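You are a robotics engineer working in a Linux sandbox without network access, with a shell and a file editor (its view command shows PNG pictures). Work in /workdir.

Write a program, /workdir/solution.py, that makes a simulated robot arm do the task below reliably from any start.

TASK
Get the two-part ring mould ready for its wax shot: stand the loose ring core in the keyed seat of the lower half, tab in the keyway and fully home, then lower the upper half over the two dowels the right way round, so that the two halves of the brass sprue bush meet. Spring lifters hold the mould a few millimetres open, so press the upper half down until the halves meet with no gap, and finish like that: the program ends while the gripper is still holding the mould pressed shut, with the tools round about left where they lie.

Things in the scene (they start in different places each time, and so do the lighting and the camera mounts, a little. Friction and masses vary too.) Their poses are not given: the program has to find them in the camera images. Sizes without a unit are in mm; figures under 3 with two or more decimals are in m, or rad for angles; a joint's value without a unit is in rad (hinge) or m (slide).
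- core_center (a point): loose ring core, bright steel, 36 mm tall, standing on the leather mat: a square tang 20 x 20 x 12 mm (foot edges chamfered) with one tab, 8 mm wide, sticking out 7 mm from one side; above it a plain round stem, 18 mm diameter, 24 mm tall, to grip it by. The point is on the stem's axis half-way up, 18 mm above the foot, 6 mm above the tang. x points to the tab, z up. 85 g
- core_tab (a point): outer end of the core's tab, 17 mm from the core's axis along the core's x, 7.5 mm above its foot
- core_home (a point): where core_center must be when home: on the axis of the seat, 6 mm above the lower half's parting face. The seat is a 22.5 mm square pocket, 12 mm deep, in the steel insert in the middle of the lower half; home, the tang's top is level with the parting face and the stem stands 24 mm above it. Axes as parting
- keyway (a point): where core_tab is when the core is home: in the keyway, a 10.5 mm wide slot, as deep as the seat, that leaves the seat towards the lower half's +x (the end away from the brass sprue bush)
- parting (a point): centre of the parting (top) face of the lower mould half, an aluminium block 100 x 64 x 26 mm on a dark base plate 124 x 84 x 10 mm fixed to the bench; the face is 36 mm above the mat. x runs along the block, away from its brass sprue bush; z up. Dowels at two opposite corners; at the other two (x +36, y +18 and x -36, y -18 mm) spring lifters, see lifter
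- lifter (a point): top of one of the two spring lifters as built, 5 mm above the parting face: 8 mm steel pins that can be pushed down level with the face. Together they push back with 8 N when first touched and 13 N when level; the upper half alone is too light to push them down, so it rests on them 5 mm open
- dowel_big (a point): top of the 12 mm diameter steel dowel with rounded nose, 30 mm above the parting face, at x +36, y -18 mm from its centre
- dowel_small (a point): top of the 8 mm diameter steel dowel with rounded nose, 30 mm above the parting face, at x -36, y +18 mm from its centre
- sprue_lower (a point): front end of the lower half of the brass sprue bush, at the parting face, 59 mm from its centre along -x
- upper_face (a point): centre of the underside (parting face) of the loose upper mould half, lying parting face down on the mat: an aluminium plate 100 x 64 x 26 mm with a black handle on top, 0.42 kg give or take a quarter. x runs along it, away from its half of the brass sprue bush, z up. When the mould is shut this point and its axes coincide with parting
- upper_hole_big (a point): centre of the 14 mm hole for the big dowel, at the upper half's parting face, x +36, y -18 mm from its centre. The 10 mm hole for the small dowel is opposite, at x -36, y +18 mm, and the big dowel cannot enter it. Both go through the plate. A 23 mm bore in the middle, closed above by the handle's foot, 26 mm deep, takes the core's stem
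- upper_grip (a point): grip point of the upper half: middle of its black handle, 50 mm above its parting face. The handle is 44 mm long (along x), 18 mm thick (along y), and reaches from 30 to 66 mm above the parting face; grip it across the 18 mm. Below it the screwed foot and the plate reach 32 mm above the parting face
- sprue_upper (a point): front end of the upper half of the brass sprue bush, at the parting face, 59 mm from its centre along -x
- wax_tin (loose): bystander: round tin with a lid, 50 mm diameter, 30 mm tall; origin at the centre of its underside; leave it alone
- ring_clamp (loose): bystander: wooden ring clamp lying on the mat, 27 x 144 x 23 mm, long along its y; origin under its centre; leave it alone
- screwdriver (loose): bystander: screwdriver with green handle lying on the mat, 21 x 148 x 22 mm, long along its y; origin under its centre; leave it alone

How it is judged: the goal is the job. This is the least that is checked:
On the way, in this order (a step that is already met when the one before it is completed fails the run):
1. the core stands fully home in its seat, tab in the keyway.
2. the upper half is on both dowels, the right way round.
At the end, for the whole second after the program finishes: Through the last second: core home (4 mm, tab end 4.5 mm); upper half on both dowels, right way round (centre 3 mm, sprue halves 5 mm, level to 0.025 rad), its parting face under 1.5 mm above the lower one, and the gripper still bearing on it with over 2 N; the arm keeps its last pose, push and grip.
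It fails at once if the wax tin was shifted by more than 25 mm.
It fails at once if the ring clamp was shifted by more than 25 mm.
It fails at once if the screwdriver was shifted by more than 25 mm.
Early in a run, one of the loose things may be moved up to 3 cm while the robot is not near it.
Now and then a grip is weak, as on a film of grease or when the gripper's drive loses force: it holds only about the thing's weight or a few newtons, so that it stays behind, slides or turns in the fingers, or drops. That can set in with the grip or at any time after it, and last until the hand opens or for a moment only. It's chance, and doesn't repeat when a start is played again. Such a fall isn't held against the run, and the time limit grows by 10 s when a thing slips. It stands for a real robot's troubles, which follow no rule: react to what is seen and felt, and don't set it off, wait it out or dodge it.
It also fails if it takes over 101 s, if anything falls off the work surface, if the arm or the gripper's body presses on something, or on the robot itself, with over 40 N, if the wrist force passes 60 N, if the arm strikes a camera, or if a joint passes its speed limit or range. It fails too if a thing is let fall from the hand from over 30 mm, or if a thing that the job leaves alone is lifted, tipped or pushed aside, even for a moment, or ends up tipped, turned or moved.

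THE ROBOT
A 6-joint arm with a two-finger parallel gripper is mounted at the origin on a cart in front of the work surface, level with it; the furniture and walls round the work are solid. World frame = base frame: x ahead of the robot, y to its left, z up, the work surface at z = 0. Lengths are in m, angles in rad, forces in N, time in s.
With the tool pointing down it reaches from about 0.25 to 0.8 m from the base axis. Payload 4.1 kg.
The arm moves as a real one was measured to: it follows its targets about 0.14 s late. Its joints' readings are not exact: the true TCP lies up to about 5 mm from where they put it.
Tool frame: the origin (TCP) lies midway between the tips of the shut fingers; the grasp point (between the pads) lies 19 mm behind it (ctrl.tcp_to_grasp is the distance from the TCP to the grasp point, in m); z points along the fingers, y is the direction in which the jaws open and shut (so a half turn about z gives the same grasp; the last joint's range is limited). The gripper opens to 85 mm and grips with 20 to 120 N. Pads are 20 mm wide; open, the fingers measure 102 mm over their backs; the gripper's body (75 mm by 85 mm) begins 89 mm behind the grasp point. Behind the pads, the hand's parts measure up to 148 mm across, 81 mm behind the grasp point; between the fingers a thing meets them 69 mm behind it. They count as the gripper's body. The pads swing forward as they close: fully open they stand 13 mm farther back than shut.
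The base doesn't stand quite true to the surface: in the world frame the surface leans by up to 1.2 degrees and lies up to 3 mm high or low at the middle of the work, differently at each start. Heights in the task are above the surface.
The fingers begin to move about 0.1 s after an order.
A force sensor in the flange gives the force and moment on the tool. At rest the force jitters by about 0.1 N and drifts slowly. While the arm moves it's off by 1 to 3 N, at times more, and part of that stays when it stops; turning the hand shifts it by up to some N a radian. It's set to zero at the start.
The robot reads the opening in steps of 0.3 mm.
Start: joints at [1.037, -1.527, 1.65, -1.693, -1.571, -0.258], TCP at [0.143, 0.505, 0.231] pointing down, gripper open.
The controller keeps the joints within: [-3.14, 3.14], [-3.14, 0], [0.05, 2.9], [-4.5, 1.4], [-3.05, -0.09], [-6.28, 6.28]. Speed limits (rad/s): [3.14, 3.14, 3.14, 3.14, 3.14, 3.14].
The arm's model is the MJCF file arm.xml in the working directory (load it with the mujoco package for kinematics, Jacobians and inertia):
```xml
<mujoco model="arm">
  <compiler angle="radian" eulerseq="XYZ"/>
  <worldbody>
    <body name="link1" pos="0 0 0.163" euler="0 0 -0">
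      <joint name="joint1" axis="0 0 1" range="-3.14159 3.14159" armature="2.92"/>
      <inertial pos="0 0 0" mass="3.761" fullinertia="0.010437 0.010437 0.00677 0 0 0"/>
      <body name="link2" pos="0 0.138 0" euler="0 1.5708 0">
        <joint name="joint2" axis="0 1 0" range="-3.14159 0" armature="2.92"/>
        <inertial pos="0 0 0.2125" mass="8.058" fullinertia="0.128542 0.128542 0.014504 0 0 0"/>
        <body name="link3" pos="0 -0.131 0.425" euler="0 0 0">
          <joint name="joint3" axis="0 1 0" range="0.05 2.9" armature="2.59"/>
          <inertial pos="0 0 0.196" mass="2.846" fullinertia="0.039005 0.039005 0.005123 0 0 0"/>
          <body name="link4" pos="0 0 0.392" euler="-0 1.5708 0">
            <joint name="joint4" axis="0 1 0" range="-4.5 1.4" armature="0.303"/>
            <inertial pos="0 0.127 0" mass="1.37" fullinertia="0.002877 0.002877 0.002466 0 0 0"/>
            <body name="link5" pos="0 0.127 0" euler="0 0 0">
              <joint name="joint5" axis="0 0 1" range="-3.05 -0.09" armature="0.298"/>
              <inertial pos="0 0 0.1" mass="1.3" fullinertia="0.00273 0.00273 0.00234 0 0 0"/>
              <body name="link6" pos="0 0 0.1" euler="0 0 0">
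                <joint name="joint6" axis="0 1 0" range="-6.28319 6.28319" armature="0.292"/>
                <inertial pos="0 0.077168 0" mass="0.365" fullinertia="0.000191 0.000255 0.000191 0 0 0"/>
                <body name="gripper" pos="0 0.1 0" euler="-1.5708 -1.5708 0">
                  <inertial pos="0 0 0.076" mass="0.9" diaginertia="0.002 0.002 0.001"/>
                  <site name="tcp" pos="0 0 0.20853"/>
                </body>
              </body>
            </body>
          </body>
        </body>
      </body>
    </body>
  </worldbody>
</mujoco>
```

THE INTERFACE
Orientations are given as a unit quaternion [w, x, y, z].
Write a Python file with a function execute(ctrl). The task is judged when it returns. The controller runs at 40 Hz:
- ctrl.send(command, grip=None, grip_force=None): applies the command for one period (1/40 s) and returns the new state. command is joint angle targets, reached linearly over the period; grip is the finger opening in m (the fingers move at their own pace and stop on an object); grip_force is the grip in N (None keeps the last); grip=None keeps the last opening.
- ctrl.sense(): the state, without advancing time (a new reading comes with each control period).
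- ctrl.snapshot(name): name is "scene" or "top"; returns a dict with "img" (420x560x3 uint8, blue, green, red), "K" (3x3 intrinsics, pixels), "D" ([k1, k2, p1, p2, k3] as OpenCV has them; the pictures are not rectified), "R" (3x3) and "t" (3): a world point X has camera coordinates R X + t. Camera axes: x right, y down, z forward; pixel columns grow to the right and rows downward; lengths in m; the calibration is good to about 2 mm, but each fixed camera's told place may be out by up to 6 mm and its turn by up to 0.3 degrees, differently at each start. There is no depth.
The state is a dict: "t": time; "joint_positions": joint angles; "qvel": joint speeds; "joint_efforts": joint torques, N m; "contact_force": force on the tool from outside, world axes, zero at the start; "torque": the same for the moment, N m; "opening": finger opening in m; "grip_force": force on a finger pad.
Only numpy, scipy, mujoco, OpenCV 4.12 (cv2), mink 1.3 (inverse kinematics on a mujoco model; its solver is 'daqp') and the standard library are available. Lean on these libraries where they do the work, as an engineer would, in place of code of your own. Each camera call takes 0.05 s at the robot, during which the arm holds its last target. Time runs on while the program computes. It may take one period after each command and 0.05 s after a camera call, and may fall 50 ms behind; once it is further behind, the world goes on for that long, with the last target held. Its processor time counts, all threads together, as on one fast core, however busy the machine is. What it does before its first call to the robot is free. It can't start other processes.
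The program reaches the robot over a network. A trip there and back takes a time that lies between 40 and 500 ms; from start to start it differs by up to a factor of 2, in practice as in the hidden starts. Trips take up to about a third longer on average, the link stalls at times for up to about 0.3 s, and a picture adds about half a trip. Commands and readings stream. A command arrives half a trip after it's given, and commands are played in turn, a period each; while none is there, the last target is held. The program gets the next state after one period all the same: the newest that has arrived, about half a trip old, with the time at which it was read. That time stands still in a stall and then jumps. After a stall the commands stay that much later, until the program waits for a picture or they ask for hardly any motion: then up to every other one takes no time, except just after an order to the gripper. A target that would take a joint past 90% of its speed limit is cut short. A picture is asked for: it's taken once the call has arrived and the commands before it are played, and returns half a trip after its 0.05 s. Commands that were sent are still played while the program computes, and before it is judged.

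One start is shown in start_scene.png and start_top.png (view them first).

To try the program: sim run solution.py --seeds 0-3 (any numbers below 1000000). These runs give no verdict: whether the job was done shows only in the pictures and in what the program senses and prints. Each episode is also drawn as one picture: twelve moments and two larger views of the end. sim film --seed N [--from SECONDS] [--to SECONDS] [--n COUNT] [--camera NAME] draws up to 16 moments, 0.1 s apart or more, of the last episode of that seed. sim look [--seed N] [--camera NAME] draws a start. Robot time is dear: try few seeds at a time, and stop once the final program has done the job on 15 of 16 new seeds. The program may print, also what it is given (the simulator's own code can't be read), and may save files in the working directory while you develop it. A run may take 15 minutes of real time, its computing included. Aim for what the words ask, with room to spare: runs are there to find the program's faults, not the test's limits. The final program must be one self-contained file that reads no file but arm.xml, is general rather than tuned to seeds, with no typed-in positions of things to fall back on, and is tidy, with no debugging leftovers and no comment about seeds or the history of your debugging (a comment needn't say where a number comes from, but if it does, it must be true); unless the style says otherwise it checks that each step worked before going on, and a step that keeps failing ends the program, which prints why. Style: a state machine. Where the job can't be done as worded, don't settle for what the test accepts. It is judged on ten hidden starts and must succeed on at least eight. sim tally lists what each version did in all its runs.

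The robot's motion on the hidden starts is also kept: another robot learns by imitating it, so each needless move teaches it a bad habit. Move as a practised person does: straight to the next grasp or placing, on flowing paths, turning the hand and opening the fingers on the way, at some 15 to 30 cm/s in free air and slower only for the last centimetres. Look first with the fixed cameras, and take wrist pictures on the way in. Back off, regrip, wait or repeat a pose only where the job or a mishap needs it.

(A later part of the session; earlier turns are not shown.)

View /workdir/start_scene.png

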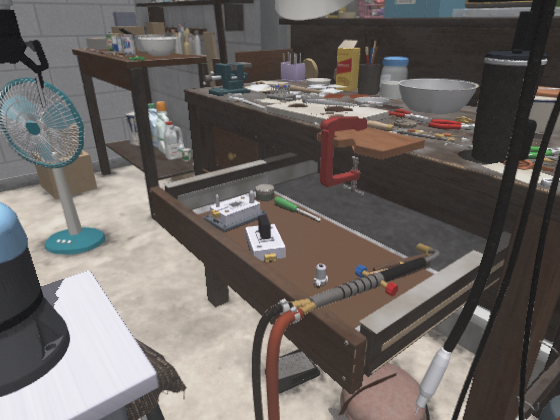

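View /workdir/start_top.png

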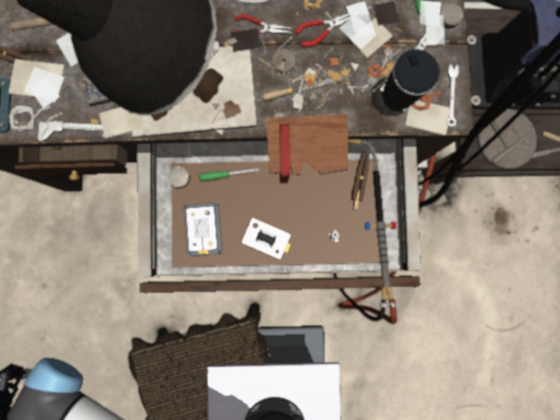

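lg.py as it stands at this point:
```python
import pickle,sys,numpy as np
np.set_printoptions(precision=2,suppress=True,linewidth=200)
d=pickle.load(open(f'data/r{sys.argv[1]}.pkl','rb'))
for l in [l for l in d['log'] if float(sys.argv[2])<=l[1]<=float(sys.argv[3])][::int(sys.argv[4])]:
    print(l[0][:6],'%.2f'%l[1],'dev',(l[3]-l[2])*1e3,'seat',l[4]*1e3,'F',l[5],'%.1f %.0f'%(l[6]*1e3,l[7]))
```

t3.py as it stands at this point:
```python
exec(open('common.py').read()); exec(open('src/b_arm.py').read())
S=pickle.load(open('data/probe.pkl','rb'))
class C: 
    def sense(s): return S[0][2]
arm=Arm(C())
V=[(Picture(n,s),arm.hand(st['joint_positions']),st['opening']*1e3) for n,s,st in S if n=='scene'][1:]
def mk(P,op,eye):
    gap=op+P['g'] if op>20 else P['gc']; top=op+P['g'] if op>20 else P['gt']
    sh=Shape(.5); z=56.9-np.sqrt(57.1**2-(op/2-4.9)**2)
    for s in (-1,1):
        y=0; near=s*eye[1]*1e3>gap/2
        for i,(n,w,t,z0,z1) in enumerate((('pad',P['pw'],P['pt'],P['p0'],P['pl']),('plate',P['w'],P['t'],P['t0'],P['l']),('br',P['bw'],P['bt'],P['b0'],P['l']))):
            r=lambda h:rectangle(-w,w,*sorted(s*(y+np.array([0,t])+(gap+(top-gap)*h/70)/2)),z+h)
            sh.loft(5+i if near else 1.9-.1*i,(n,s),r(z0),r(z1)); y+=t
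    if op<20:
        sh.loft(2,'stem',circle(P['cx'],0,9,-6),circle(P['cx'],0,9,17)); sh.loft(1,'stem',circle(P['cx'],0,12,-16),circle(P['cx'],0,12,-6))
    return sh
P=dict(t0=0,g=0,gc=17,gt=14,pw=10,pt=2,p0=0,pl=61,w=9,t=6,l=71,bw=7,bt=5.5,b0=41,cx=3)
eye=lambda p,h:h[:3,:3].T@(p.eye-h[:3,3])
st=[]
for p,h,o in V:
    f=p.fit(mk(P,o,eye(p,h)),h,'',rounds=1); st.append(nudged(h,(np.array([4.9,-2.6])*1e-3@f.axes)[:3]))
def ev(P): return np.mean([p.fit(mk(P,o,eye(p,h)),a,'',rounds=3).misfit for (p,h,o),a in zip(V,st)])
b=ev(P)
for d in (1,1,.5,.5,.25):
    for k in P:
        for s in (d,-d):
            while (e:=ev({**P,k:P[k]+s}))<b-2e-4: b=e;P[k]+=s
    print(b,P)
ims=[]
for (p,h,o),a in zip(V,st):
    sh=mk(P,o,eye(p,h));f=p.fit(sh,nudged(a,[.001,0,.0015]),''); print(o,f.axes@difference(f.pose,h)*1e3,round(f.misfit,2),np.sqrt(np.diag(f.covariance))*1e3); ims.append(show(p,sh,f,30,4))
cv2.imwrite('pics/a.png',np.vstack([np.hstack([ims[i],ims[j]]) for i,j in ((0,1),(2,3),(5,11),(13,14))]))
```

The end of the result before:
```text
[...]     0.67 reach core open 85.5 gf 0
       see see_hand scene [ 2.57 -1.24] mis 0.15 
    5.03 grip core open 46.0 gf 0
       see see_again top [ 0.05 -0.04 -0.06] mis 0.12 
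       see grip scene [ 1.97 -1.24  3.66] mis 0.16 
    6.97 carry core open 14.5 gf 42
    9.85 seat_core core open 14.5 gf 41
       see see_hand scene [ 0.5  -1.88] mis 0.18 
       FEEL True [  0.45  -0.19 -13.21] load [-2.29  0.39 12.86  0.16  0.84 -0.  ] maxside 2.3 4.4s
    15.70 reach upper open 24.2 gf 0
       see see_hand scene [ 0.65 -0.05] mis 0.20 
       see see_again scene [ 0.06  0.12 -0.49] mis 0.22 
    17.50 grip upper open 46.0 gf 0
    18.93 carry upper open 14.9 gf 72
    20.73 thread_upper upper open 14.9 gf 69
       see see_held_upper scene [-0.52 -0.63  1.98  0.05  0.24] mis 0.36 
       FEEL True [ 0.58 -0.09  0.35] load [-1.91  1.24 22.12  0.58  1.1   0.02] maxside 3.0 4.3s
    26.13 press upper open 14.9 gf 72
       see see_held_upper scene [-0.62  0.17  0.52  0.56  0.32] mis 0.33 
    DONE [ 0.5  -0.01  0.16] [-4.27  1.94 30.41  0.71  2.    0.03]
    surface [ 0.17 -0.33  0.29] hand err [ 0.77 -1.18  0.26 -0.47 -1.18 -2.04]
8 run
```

```bash
cd /workdir; python lg.py 2 5.9 7.8 2|cut -c1-12,85-; echo; python lg.py 6 5.9 7.4 2|cut -c1-12,85-; echo;python lg.py 7 16 17.5 2|cut -c1-12,85-; python lg.py 8 21 24 5; cat > sh.py <<'E'
import pickle,sys,numpy as np,cv2
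rows=[]
for s in sys.argv[1:]:
    d=pickle.load(open(f'data/r{s}.pkl','rb')); r=[]
    S=[x for x in d['shots'] if x[1]=='scene'][1:7]
    for i,x in enumerate(S):
        w=np.s_[195:295,270:350] if i<2 else np.s_[155:255,205:285]
        r.append(cv2.resize(x[2]['img'][w],None,fx=4,fy=4,interpolation=cv2.INTER_CUBIC))
    rows.append(np.hstack(r+[r[0]*0]*(6-len(r))))
cv2.imwrite('pics/a.png',np.vstack(rows))
E
python sh.py 0 7 8 9
```

View /workdir/pics/a.png

```text
grip 6.36 de9  0.05  0.03 -0.01] 23.9 0
grip 6.40 de4  0.08 -0.08 -0.01] 17.6 2
carry 6.89 d04  0.14  0.05 -0.01] 17.6 2
carry 6.92 d86  0.11  0.15 -0.01] 17.6 2
carry 6.97 d15  0.06  0.02 -0.01] 17.6 2
carry 7.02 d23  0.06  0.02 -0.02] 17.6 2
carry 7.08 d 0.29  0.06  0.02 -0.02] 17.6 2
carry 7.13 d 0.19  0.06  0.02 -0.01] 17.6 2
carry 7.17 d 0.16  0.06  0.01 -0.01] 17.6 2
carry 7.22 d-0.03  0.06  0.01 -0.01] 17.6 2
carry 7.29 d-0.27  0.06 -0.   -0.01] 17.6 2
carry 7.34 d-0.81  0.05 -0.01 -0.01] 17.6 2
carry 7.39 d-1.43  0.05  0.   -0.  ] 17.6 2
carry 7.44 d-1.62  0.05  0.01  0.  ] 17.6 2
carry 7.48 d-1.84  0.06  0.01 -0.  ] 17.3 2
carry 7.53 d-1.83  0.05  0.02 -0.01] 13.1 0
carry 7.58 d-0.91  0.05  0.03 -0.01] 1.7 0
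carry 7.64 d-0.11  0.03  0.03 -0.  ] 0.0 0
carry 7.68 d-0.05  0.01  0.03 -0.01] 0.0 0

grip 6.05 de3  0.05  0.02  0.  ] 36.3 0
grip 6.10 de2  0.02  0.12  0.01] 28.7 1
grip 6.16 de9 -0.06  0.34  0.01] 20.1 3
grip 6.19 de4 -0.01  0.53  0.  ] 15.6 40
carry 6.58 d53  0.14 -0.11 -0.01] 18.0 4
carry 6.63 d71  0.06 -0.14 -0.02] 18.0 4
carry 6.67 d7   0.06 -0.14 -0.01] 18.0 4
carry 6.72 d69  0.06 -0.14 -0.01] 18.0 4
carry 6.79 d 5.57  0.05 -0.15 -0.01] 18.0 3
carry 6.83 d 4.55  0.05 -0.19 -0.01] 18.0 2
carry 6.89 d 1.61  0.06 -0.11 -0.01] 18.0 0
carry 6.94 d-0.45  0.06  0.   -0.01] 17.6 0
carry 6.99 d-0.67  0.07  0.01 -0.  ] 17.6 1
carry 7.04 d-0.86  0.07  0.01 -0.01] 17.6 1
carry 7.09 d-0.8   0.06  0.01 -0.02] 17.6 2
carry 7.13 d-0.63  0.04  0.02 -0.02] 17.3 2
carry 7.17 d-0.49  0.04  0.03 -0.02] 9.0 0
carry 7.23 d-0.82  0.04  0.04 -0.01] 0.3 0
carry 7.28 d-0.66  0.04  0.04 -0.01] 0.0 0
carry 7.34 d 0.37  0.01  0.03 -0.02] 0.0 0

grip 16.01 d-0.06  0.01  0.01] 46.0 0
grip 16.06 d-0.06  0.01  0.  ] 46.0 0
grip 16.11 d-0.05  0.02 -0.  ] 46.0 0
grip 16.16 d-0.04  0.02  0.  ] 46.0 0
grip 16.21 d-0.03  0.01  0.01] 46.0 0
grip 16.25 d-0.03  0.01  0.01] 46.0 0
grip 16.31 d-0.03  0.02  0.01] 46.0 0
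grip 16.34 d-0.04  0.01  0.01] 43.6 0
grip 16.40 d-0.04  0.01  0.01] 34.9 0
grip 16.46 d08  0.55  0.02] 26.3 5
grip 16.51 d05 -0.23 -0.01] 19.0 8
carry 16.56 .28 -0.7  -0.02] 15.2 75
carry 16.61 .19  0.1   0.  ] 15.2 75
carry 16.66  -0.1   0.05  0.  ] 15.2 75
carry 16.71  -0.09  0.04  0.  ] 15.2 75
carry 16.76 .93 -0.09  0.04  0.01] 15.2 75
carry 16.81 .88 -0.04 -0.05  0.01] 15.2 73
carry 16.85 .98  0.04 -0.21  0.01] 15.2 70
carry 16.91 .11  0.02 -0.12  0.  ] 15.2 69
carry 16.96 .91 -0.04  0.05  0.  ] 15.2 69
carry 16.99 .21 -0.03  0.04 -0.  ] 15.2 69
carry 17.06 .35 -0.02  0.03  0.  ] 15.2 69
carry 17.10 .23 -0.02  0.03  0.  ] 15.2 69
carry 17.15 .63 -0.02  0.02  0.  ] 15.2 69
carry 17.21 .6  -0.01  0.01  0.01] 15.2 69
carry 17.26 .17  0.02  0.01  0.01] 15.2 69
carry 17.30 .1   0.06  0.    0.01] 15.2 69
carry 17.35 .81  0.11 -0.    0.01] 15.2 69
carry 17.41   0.15 -0.02  0.01] 15.2 69
carry 17.45   0.17 -0.02  0.01] 15.2 69
thread 21.02 dev [0.19 0.26 3.78] seat [ 0.46  0.19 35.79] F [-0.55 -0.12  0.69 -0.09 -0.01  0.  ] 15.2 69
thread 21.14 dev [-0.02  0.14  3.23] seat [ 0.12  0.13 33.91] F [-0.61  0.02  0.6  -0.09 -0.01  0.  ] 15.2 69
thread 21.27 dev [-0.22  0.03  2.15] seat [-0.2   0.08 32.26] F [-0.15 -0.28  0.03 -0.09 -0.04  0.  ] 15.2 69
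thread 21.40 dev [-0.22  0.    1.48] seat [-0.23  0.05 31.45] F [-0.12  0.19  0.34 -0.09 -0.04 -0.  ] 15.2 69
thread 21.52 dev [-0.26 -0.03  1.19] seat [-0.28  0.03 30.37] F [-0.18  0.19  0.09 -0.09 -0.04 -0.01] 15.2 69
thread 21.63 dev [-0.25 -0.03  1.49] seat [-0.27  0.02 29.89] F [-0.16  0.08 -0.14 -0.09 -0.05 -0.01] 15.2 69
thread 21.77 dev [-0.23 -0.01  1.46] seat [-0.25  0.04 29.43] F [-0.36  0.23  0.38 -0.09 -0.04 -0.  ] 15.2 69
thread 21.90 dev [-0.26 -0.01  1.32] seat [-0.27  0.05 28.65] F [-0.54  0.24  0.6  -0.09 -0.03 -0.  ] 15.2 69
thread 22.02 dev [-0.25 -0.03  1.41] seat [-0.27  0.02 28.06] F [-0.65 -0.31  0.87 -0.09 -0.03  0.01] 15.2 69
thread 22.14 dev [-0.26 -0.01  1.48] seat [-0.27  0.04 27.56] F [-0.91 -0.37  0.94 -0.08 -0.03  0.01] 15.2 69
thread 22.27 dev [-0.24 -0.03  1.42] seat [-0.26  0.02 26.92] F [-0.93 -0.17  1.03 -0.09 -0.03  0.01] 15.2 69
thread 22.39 dev [-0.27  0.03  1.42] seat [-0.27  0.09 26.3 ] F [-0.51  0.51  0.66  0.05 -0.02  0.01] 15.2 69
thread 22.52 dev [-0.25  0.1   1.4 ] seat [-0.23  0.16 25.71] F [-0.47  1.48  0.94  0.23  0.04  0.03] 15.2 69
thread 22.64 dev [-0.24  0.14  1.45] seat [-0.22  0.22 25.21] F [-1.02  1.59  2.35  0.36  0.26  0.03] 15.2 70
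thread 22.77 dev [-0.21  0.15  1.51] seat [-0.2   0.25 24.75] F [-3.61  1.51  6.48  0.31  0.88  0.01] 15.2 71
thread 22.89 dev [-0.1   0.17  1.58] seat [-0.19  0.31 24.41] F [-6.35  1.24 11.29  0.26  1.6  -0.02] 15.2 71
thread 23.02 dev [0.1  0.21 1.58] seat [-0.17  0.37 24.05] F [-9.55  1.4  16.91  0.19  2.44 -0.06] 15.2 72
thread 23.15 dev [0.36 0.22 1.54] seat [-0.18  0.43 23.77] F [-12.22   1.66  21.7    0.11   3.13  -0.09] 15.2 73
thread 23.27 dev [0.68 0.24 1.45] seat [-0.2   0.5  23.61] F [-13.56   1.53  25.02   0.06   3.56  -0.11] 15.2 73
```

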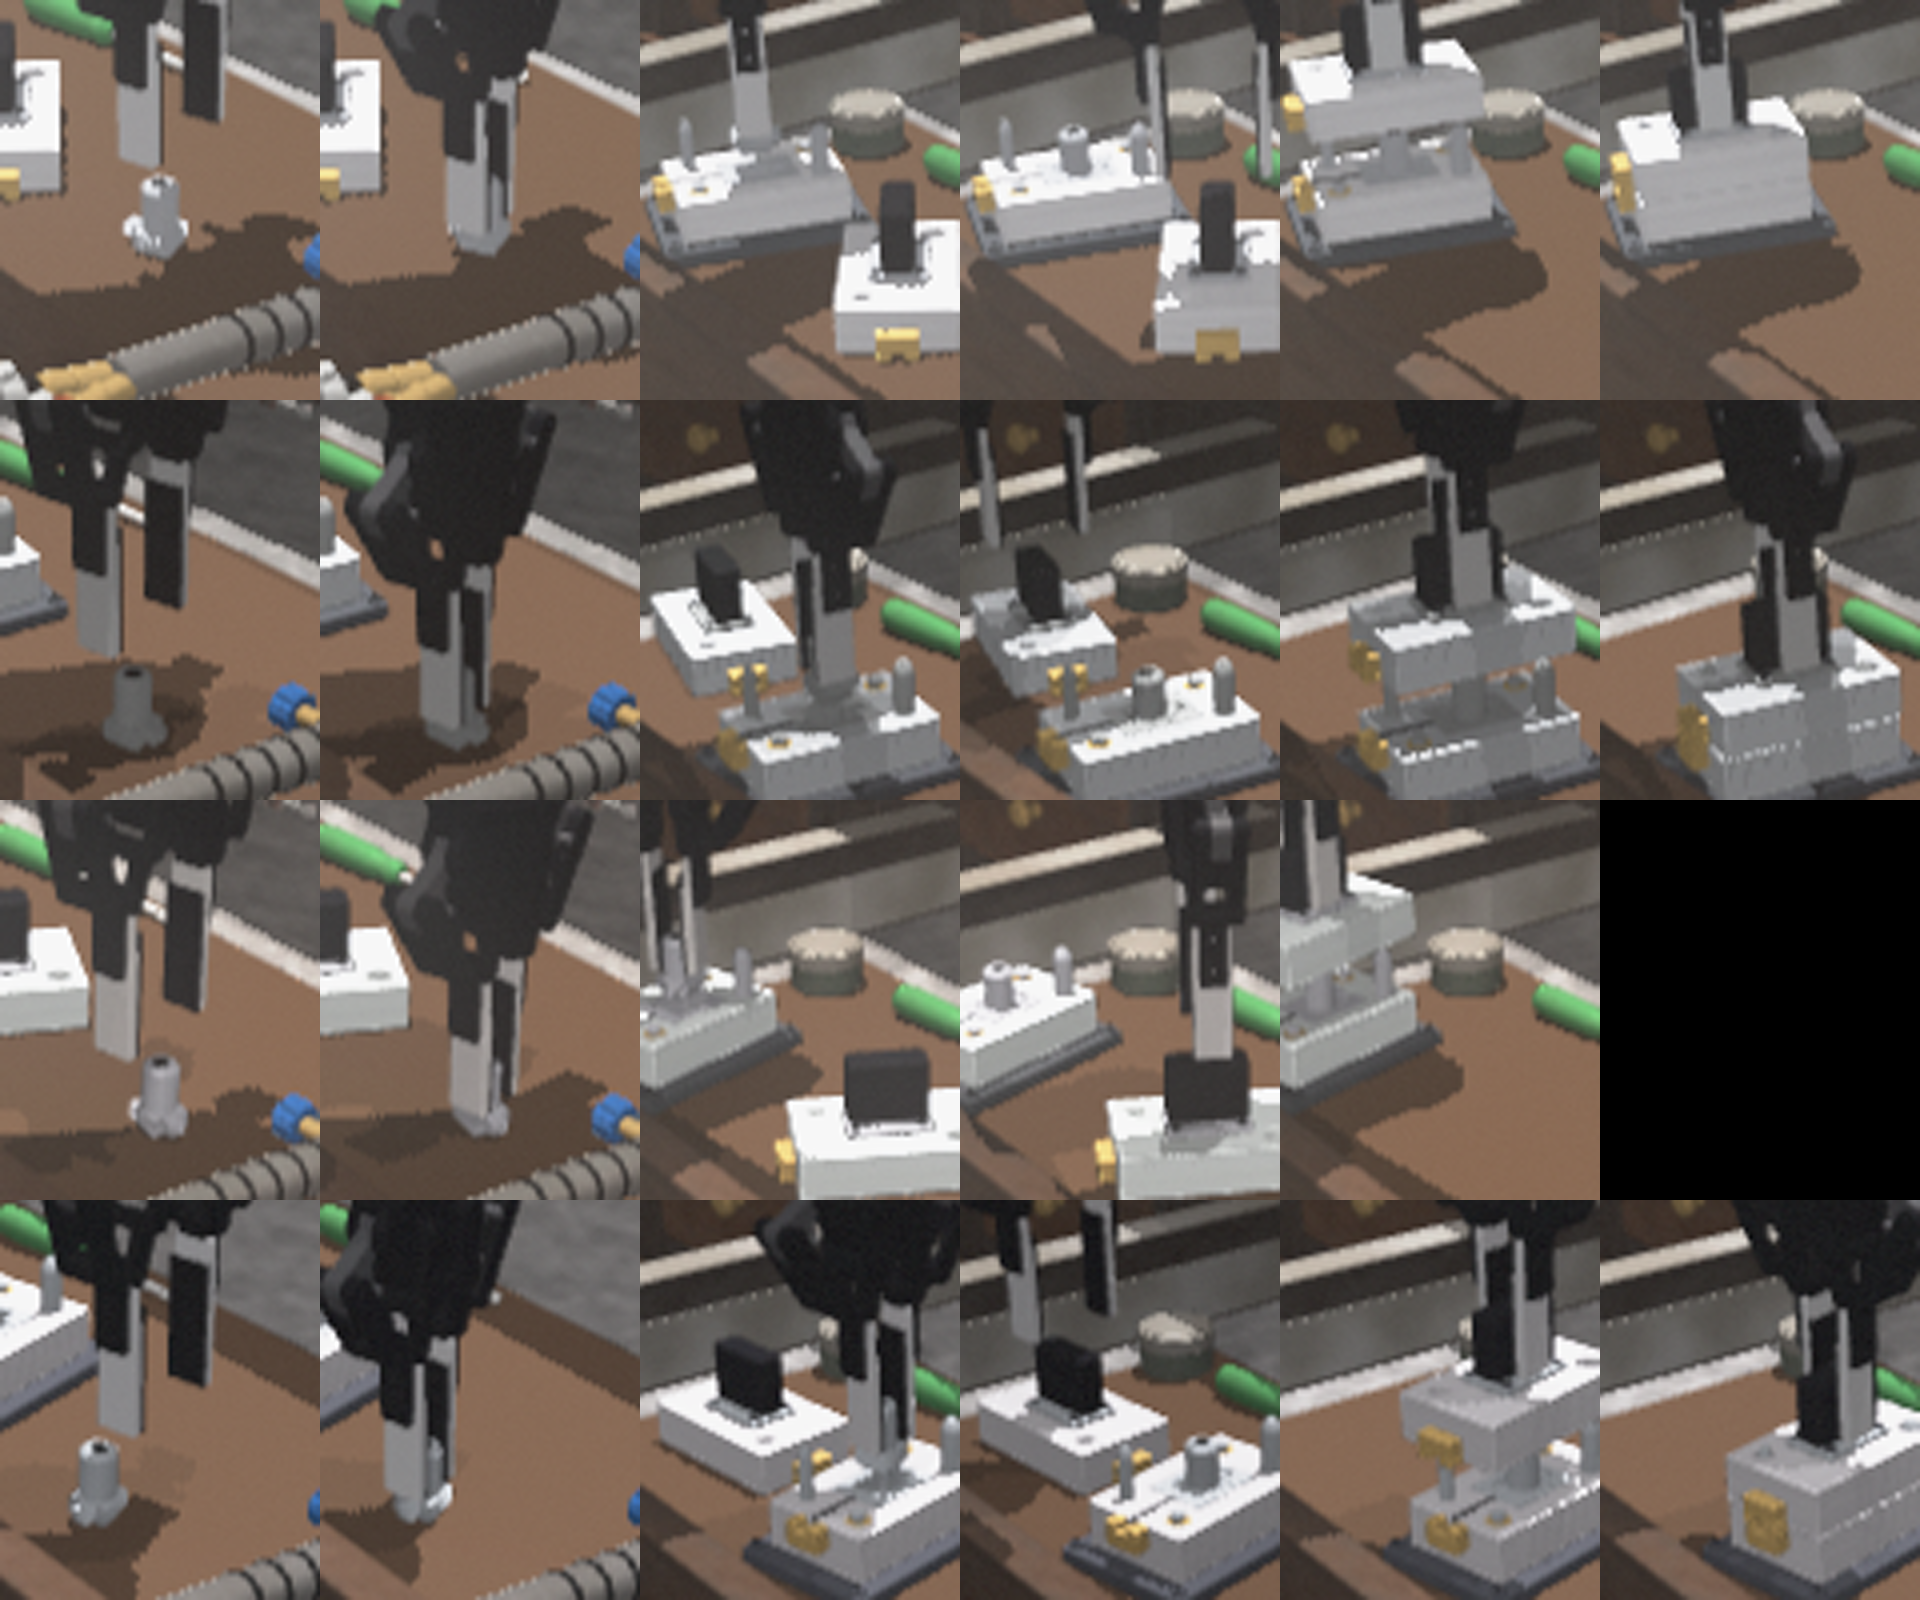

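```bash
cd /workdir; cat > rp.py <<'E'
exec(open('common.py').read()); exec(open('src/b_arm.py').read()); exec(open('src/c_job.py').read())
def at(s,state,cam,name=None,k=0):
    d=pickle.load(open(f'data/r{s}.pkl','rb'))
    L=[x for x in d['shots'] if x[0]==state and x[1]==cam and name in (None,x[7])]
    if len(L)<=k: return None,None
    x=L[k]
    class C:
        def sense(s): return x[3]
    j=Job(C()); j.belief.x,j.belief.P,j.belief.grasp,j.name=x[4].copy(),x[5].copy(),x[6],x[7]; j.backdrop=d['shots'][1][2]['img'].astype(np.float32); j.d=d
    return j,Picture(cam,x[2])
E
cat > t4.py <<'E'
exec(open('rp.py').read())
ims=[];caps=[]
for s in range(10):
    j,p=at(s,'grip','scene'); B=j.belief; e=B.as_seen(p,B.part('core'))
    f=p.fit(SHAPES['core'],e,hidden_by=[j.fingers(p)],rounds=10); g=p.fit(SHAPES['core'],f.pose,hidden_by=[j.fingers(p)],rounds=20)
    sh,h=j.fingers(p); sh.include(SHAPES['core'],np.linalg.inv(h)@f.pose); k=p.fit(sh,h,'')
    z0=(np.linalg.inv(B.hand())@B.part('core'))[:3,3]*1e3; B.see(p,f,lambda:B.part('core'),doubt=1.5); z1=(np.linalg.inv(B.hand())@B.part('core'))[:3,3]*1e3
    print(s,f.axes@difference(f.pose,e)*[1e3,1e3,57],g.axes@difference(g.pose,e)*[1e3,1e3,57],'hand',k.axes@difference(k.pose,h)*1e3,z0,z1,[l[5] for l in j.d['log'] if l[0]=='carry'][3])
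    ims.append(show(p,SHAPES['core'],f,17,6))
    j,p=at(s,'grip','top'); c=p.project(np.array([[0,0,.36]]),j.belief.as_seen(p,j.belief.hand()))[0].round().astype(int)
    caps.append(cv2.resize(p.image[c[1]-34:c[1]+34,c[0]-34:c[0]+34].astype(np.uint8),None,fx=3,fy=3))
cv2.imwrite('pics/a.png',np.vstack([np.hstack([ims[2*i],caps[2*i],ims[2*i+1],caps[2*i+1]]) for i in range(5)]))
E
export OMP_NUM_THREADS=1 OPENBLAS_NUM_THREADS=1; python t4.py
```

View /workdir/pics/a.png

```text
0 [ 1.64 -1.4   0.87] [ 1.53 -1.18 -2.07] hand [0.14 0.05] [  0.17  -0.02 -18.27] [ -1.72  -0.04 -16.26] [-0.33  0.45  4.37  0.13  0.18  0.  ]
1 [ 0.38 -0.04  0.53] [ 0.41 -0.05  0.4 ] hand [0.21 0.01] [  0.18   0.07 -18.28] [ -0.2    0.07 -17.99] [-1.24  1.04  4.89  0.2   0.23  0.01]
2 [ 0.43 -0.73  5.2 ] [ 0.44 -0.69  5.25] hand [0.43 0.14] [ -0.01  -0.09 -17.99] [ -0.63  -0.1  -17.03] [ 0.45 -0.63  0.18  0.06  0.02 -0.01]
3 [-1.46  0.9   2.37] [-1.47  0.97  3.3 ] hand [0.56 0.29] [  0.18  -0.   -18.28] [  1.81   0.01 -19.97] [-0.92  0.61  6.35  0.21  0.36  0.01]
4 [ 0.66 -0.79  3.02] [ 0.67 -0.81  3.  ] hand [0.65 0.83] [  0.2    0.07 -18.27] [ -0.6    0.06 -17.18] [-0.13  0.39  4.08  0.06  0.14 -0.  ]
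5 [-1.    1.22 -0.03] [-0.95  1.24  0.15] hand [0.65 0.18] [  0.14   0.01 -18.24] [  1.45   0.03 -19.85] [-1.46  0.51  4.22  0.14  0.23 -0.  ]
6 [ 3.77 -2.99 -0.17] [ 3.73 -2.97  0.35] hand [ 0.97 -0.03] [  0.33   0.09 -18.44] [ -3.86   0.05 -13.34] [ 0.66  0.49  5.71  0.06 -0.14 -0.02]
7 [ 0.91 -1.35 -0.09] [ 1.06 -1.28 -0.75] hand [1.03 0.76] [  0.21   0.   -18.3 ] [ -1.05  -0.02 -16.73] [-0.81  0.52  4.71  0.11  0.15  0.01]
8 [ 0.32 -0.92  4.87] [ 0.18 -0.98  6.11] hand [1.27 0.65] [  0.18   0.02 -18.3 ] [ -0.59   0.01 -17.15] [ 0.65 -0.62  4.01  0.08  0.1   0.02]
9 [ 1.97 -1.24  3.64] [ 2.1  -1.22  3.62] hand [ 0.31 -0.11] [  0.18   0.05 -18.28] [ -1.9    0.03 -16.14] [-0.42  0.46  4.27  0.21  0.21  0.  ]
```

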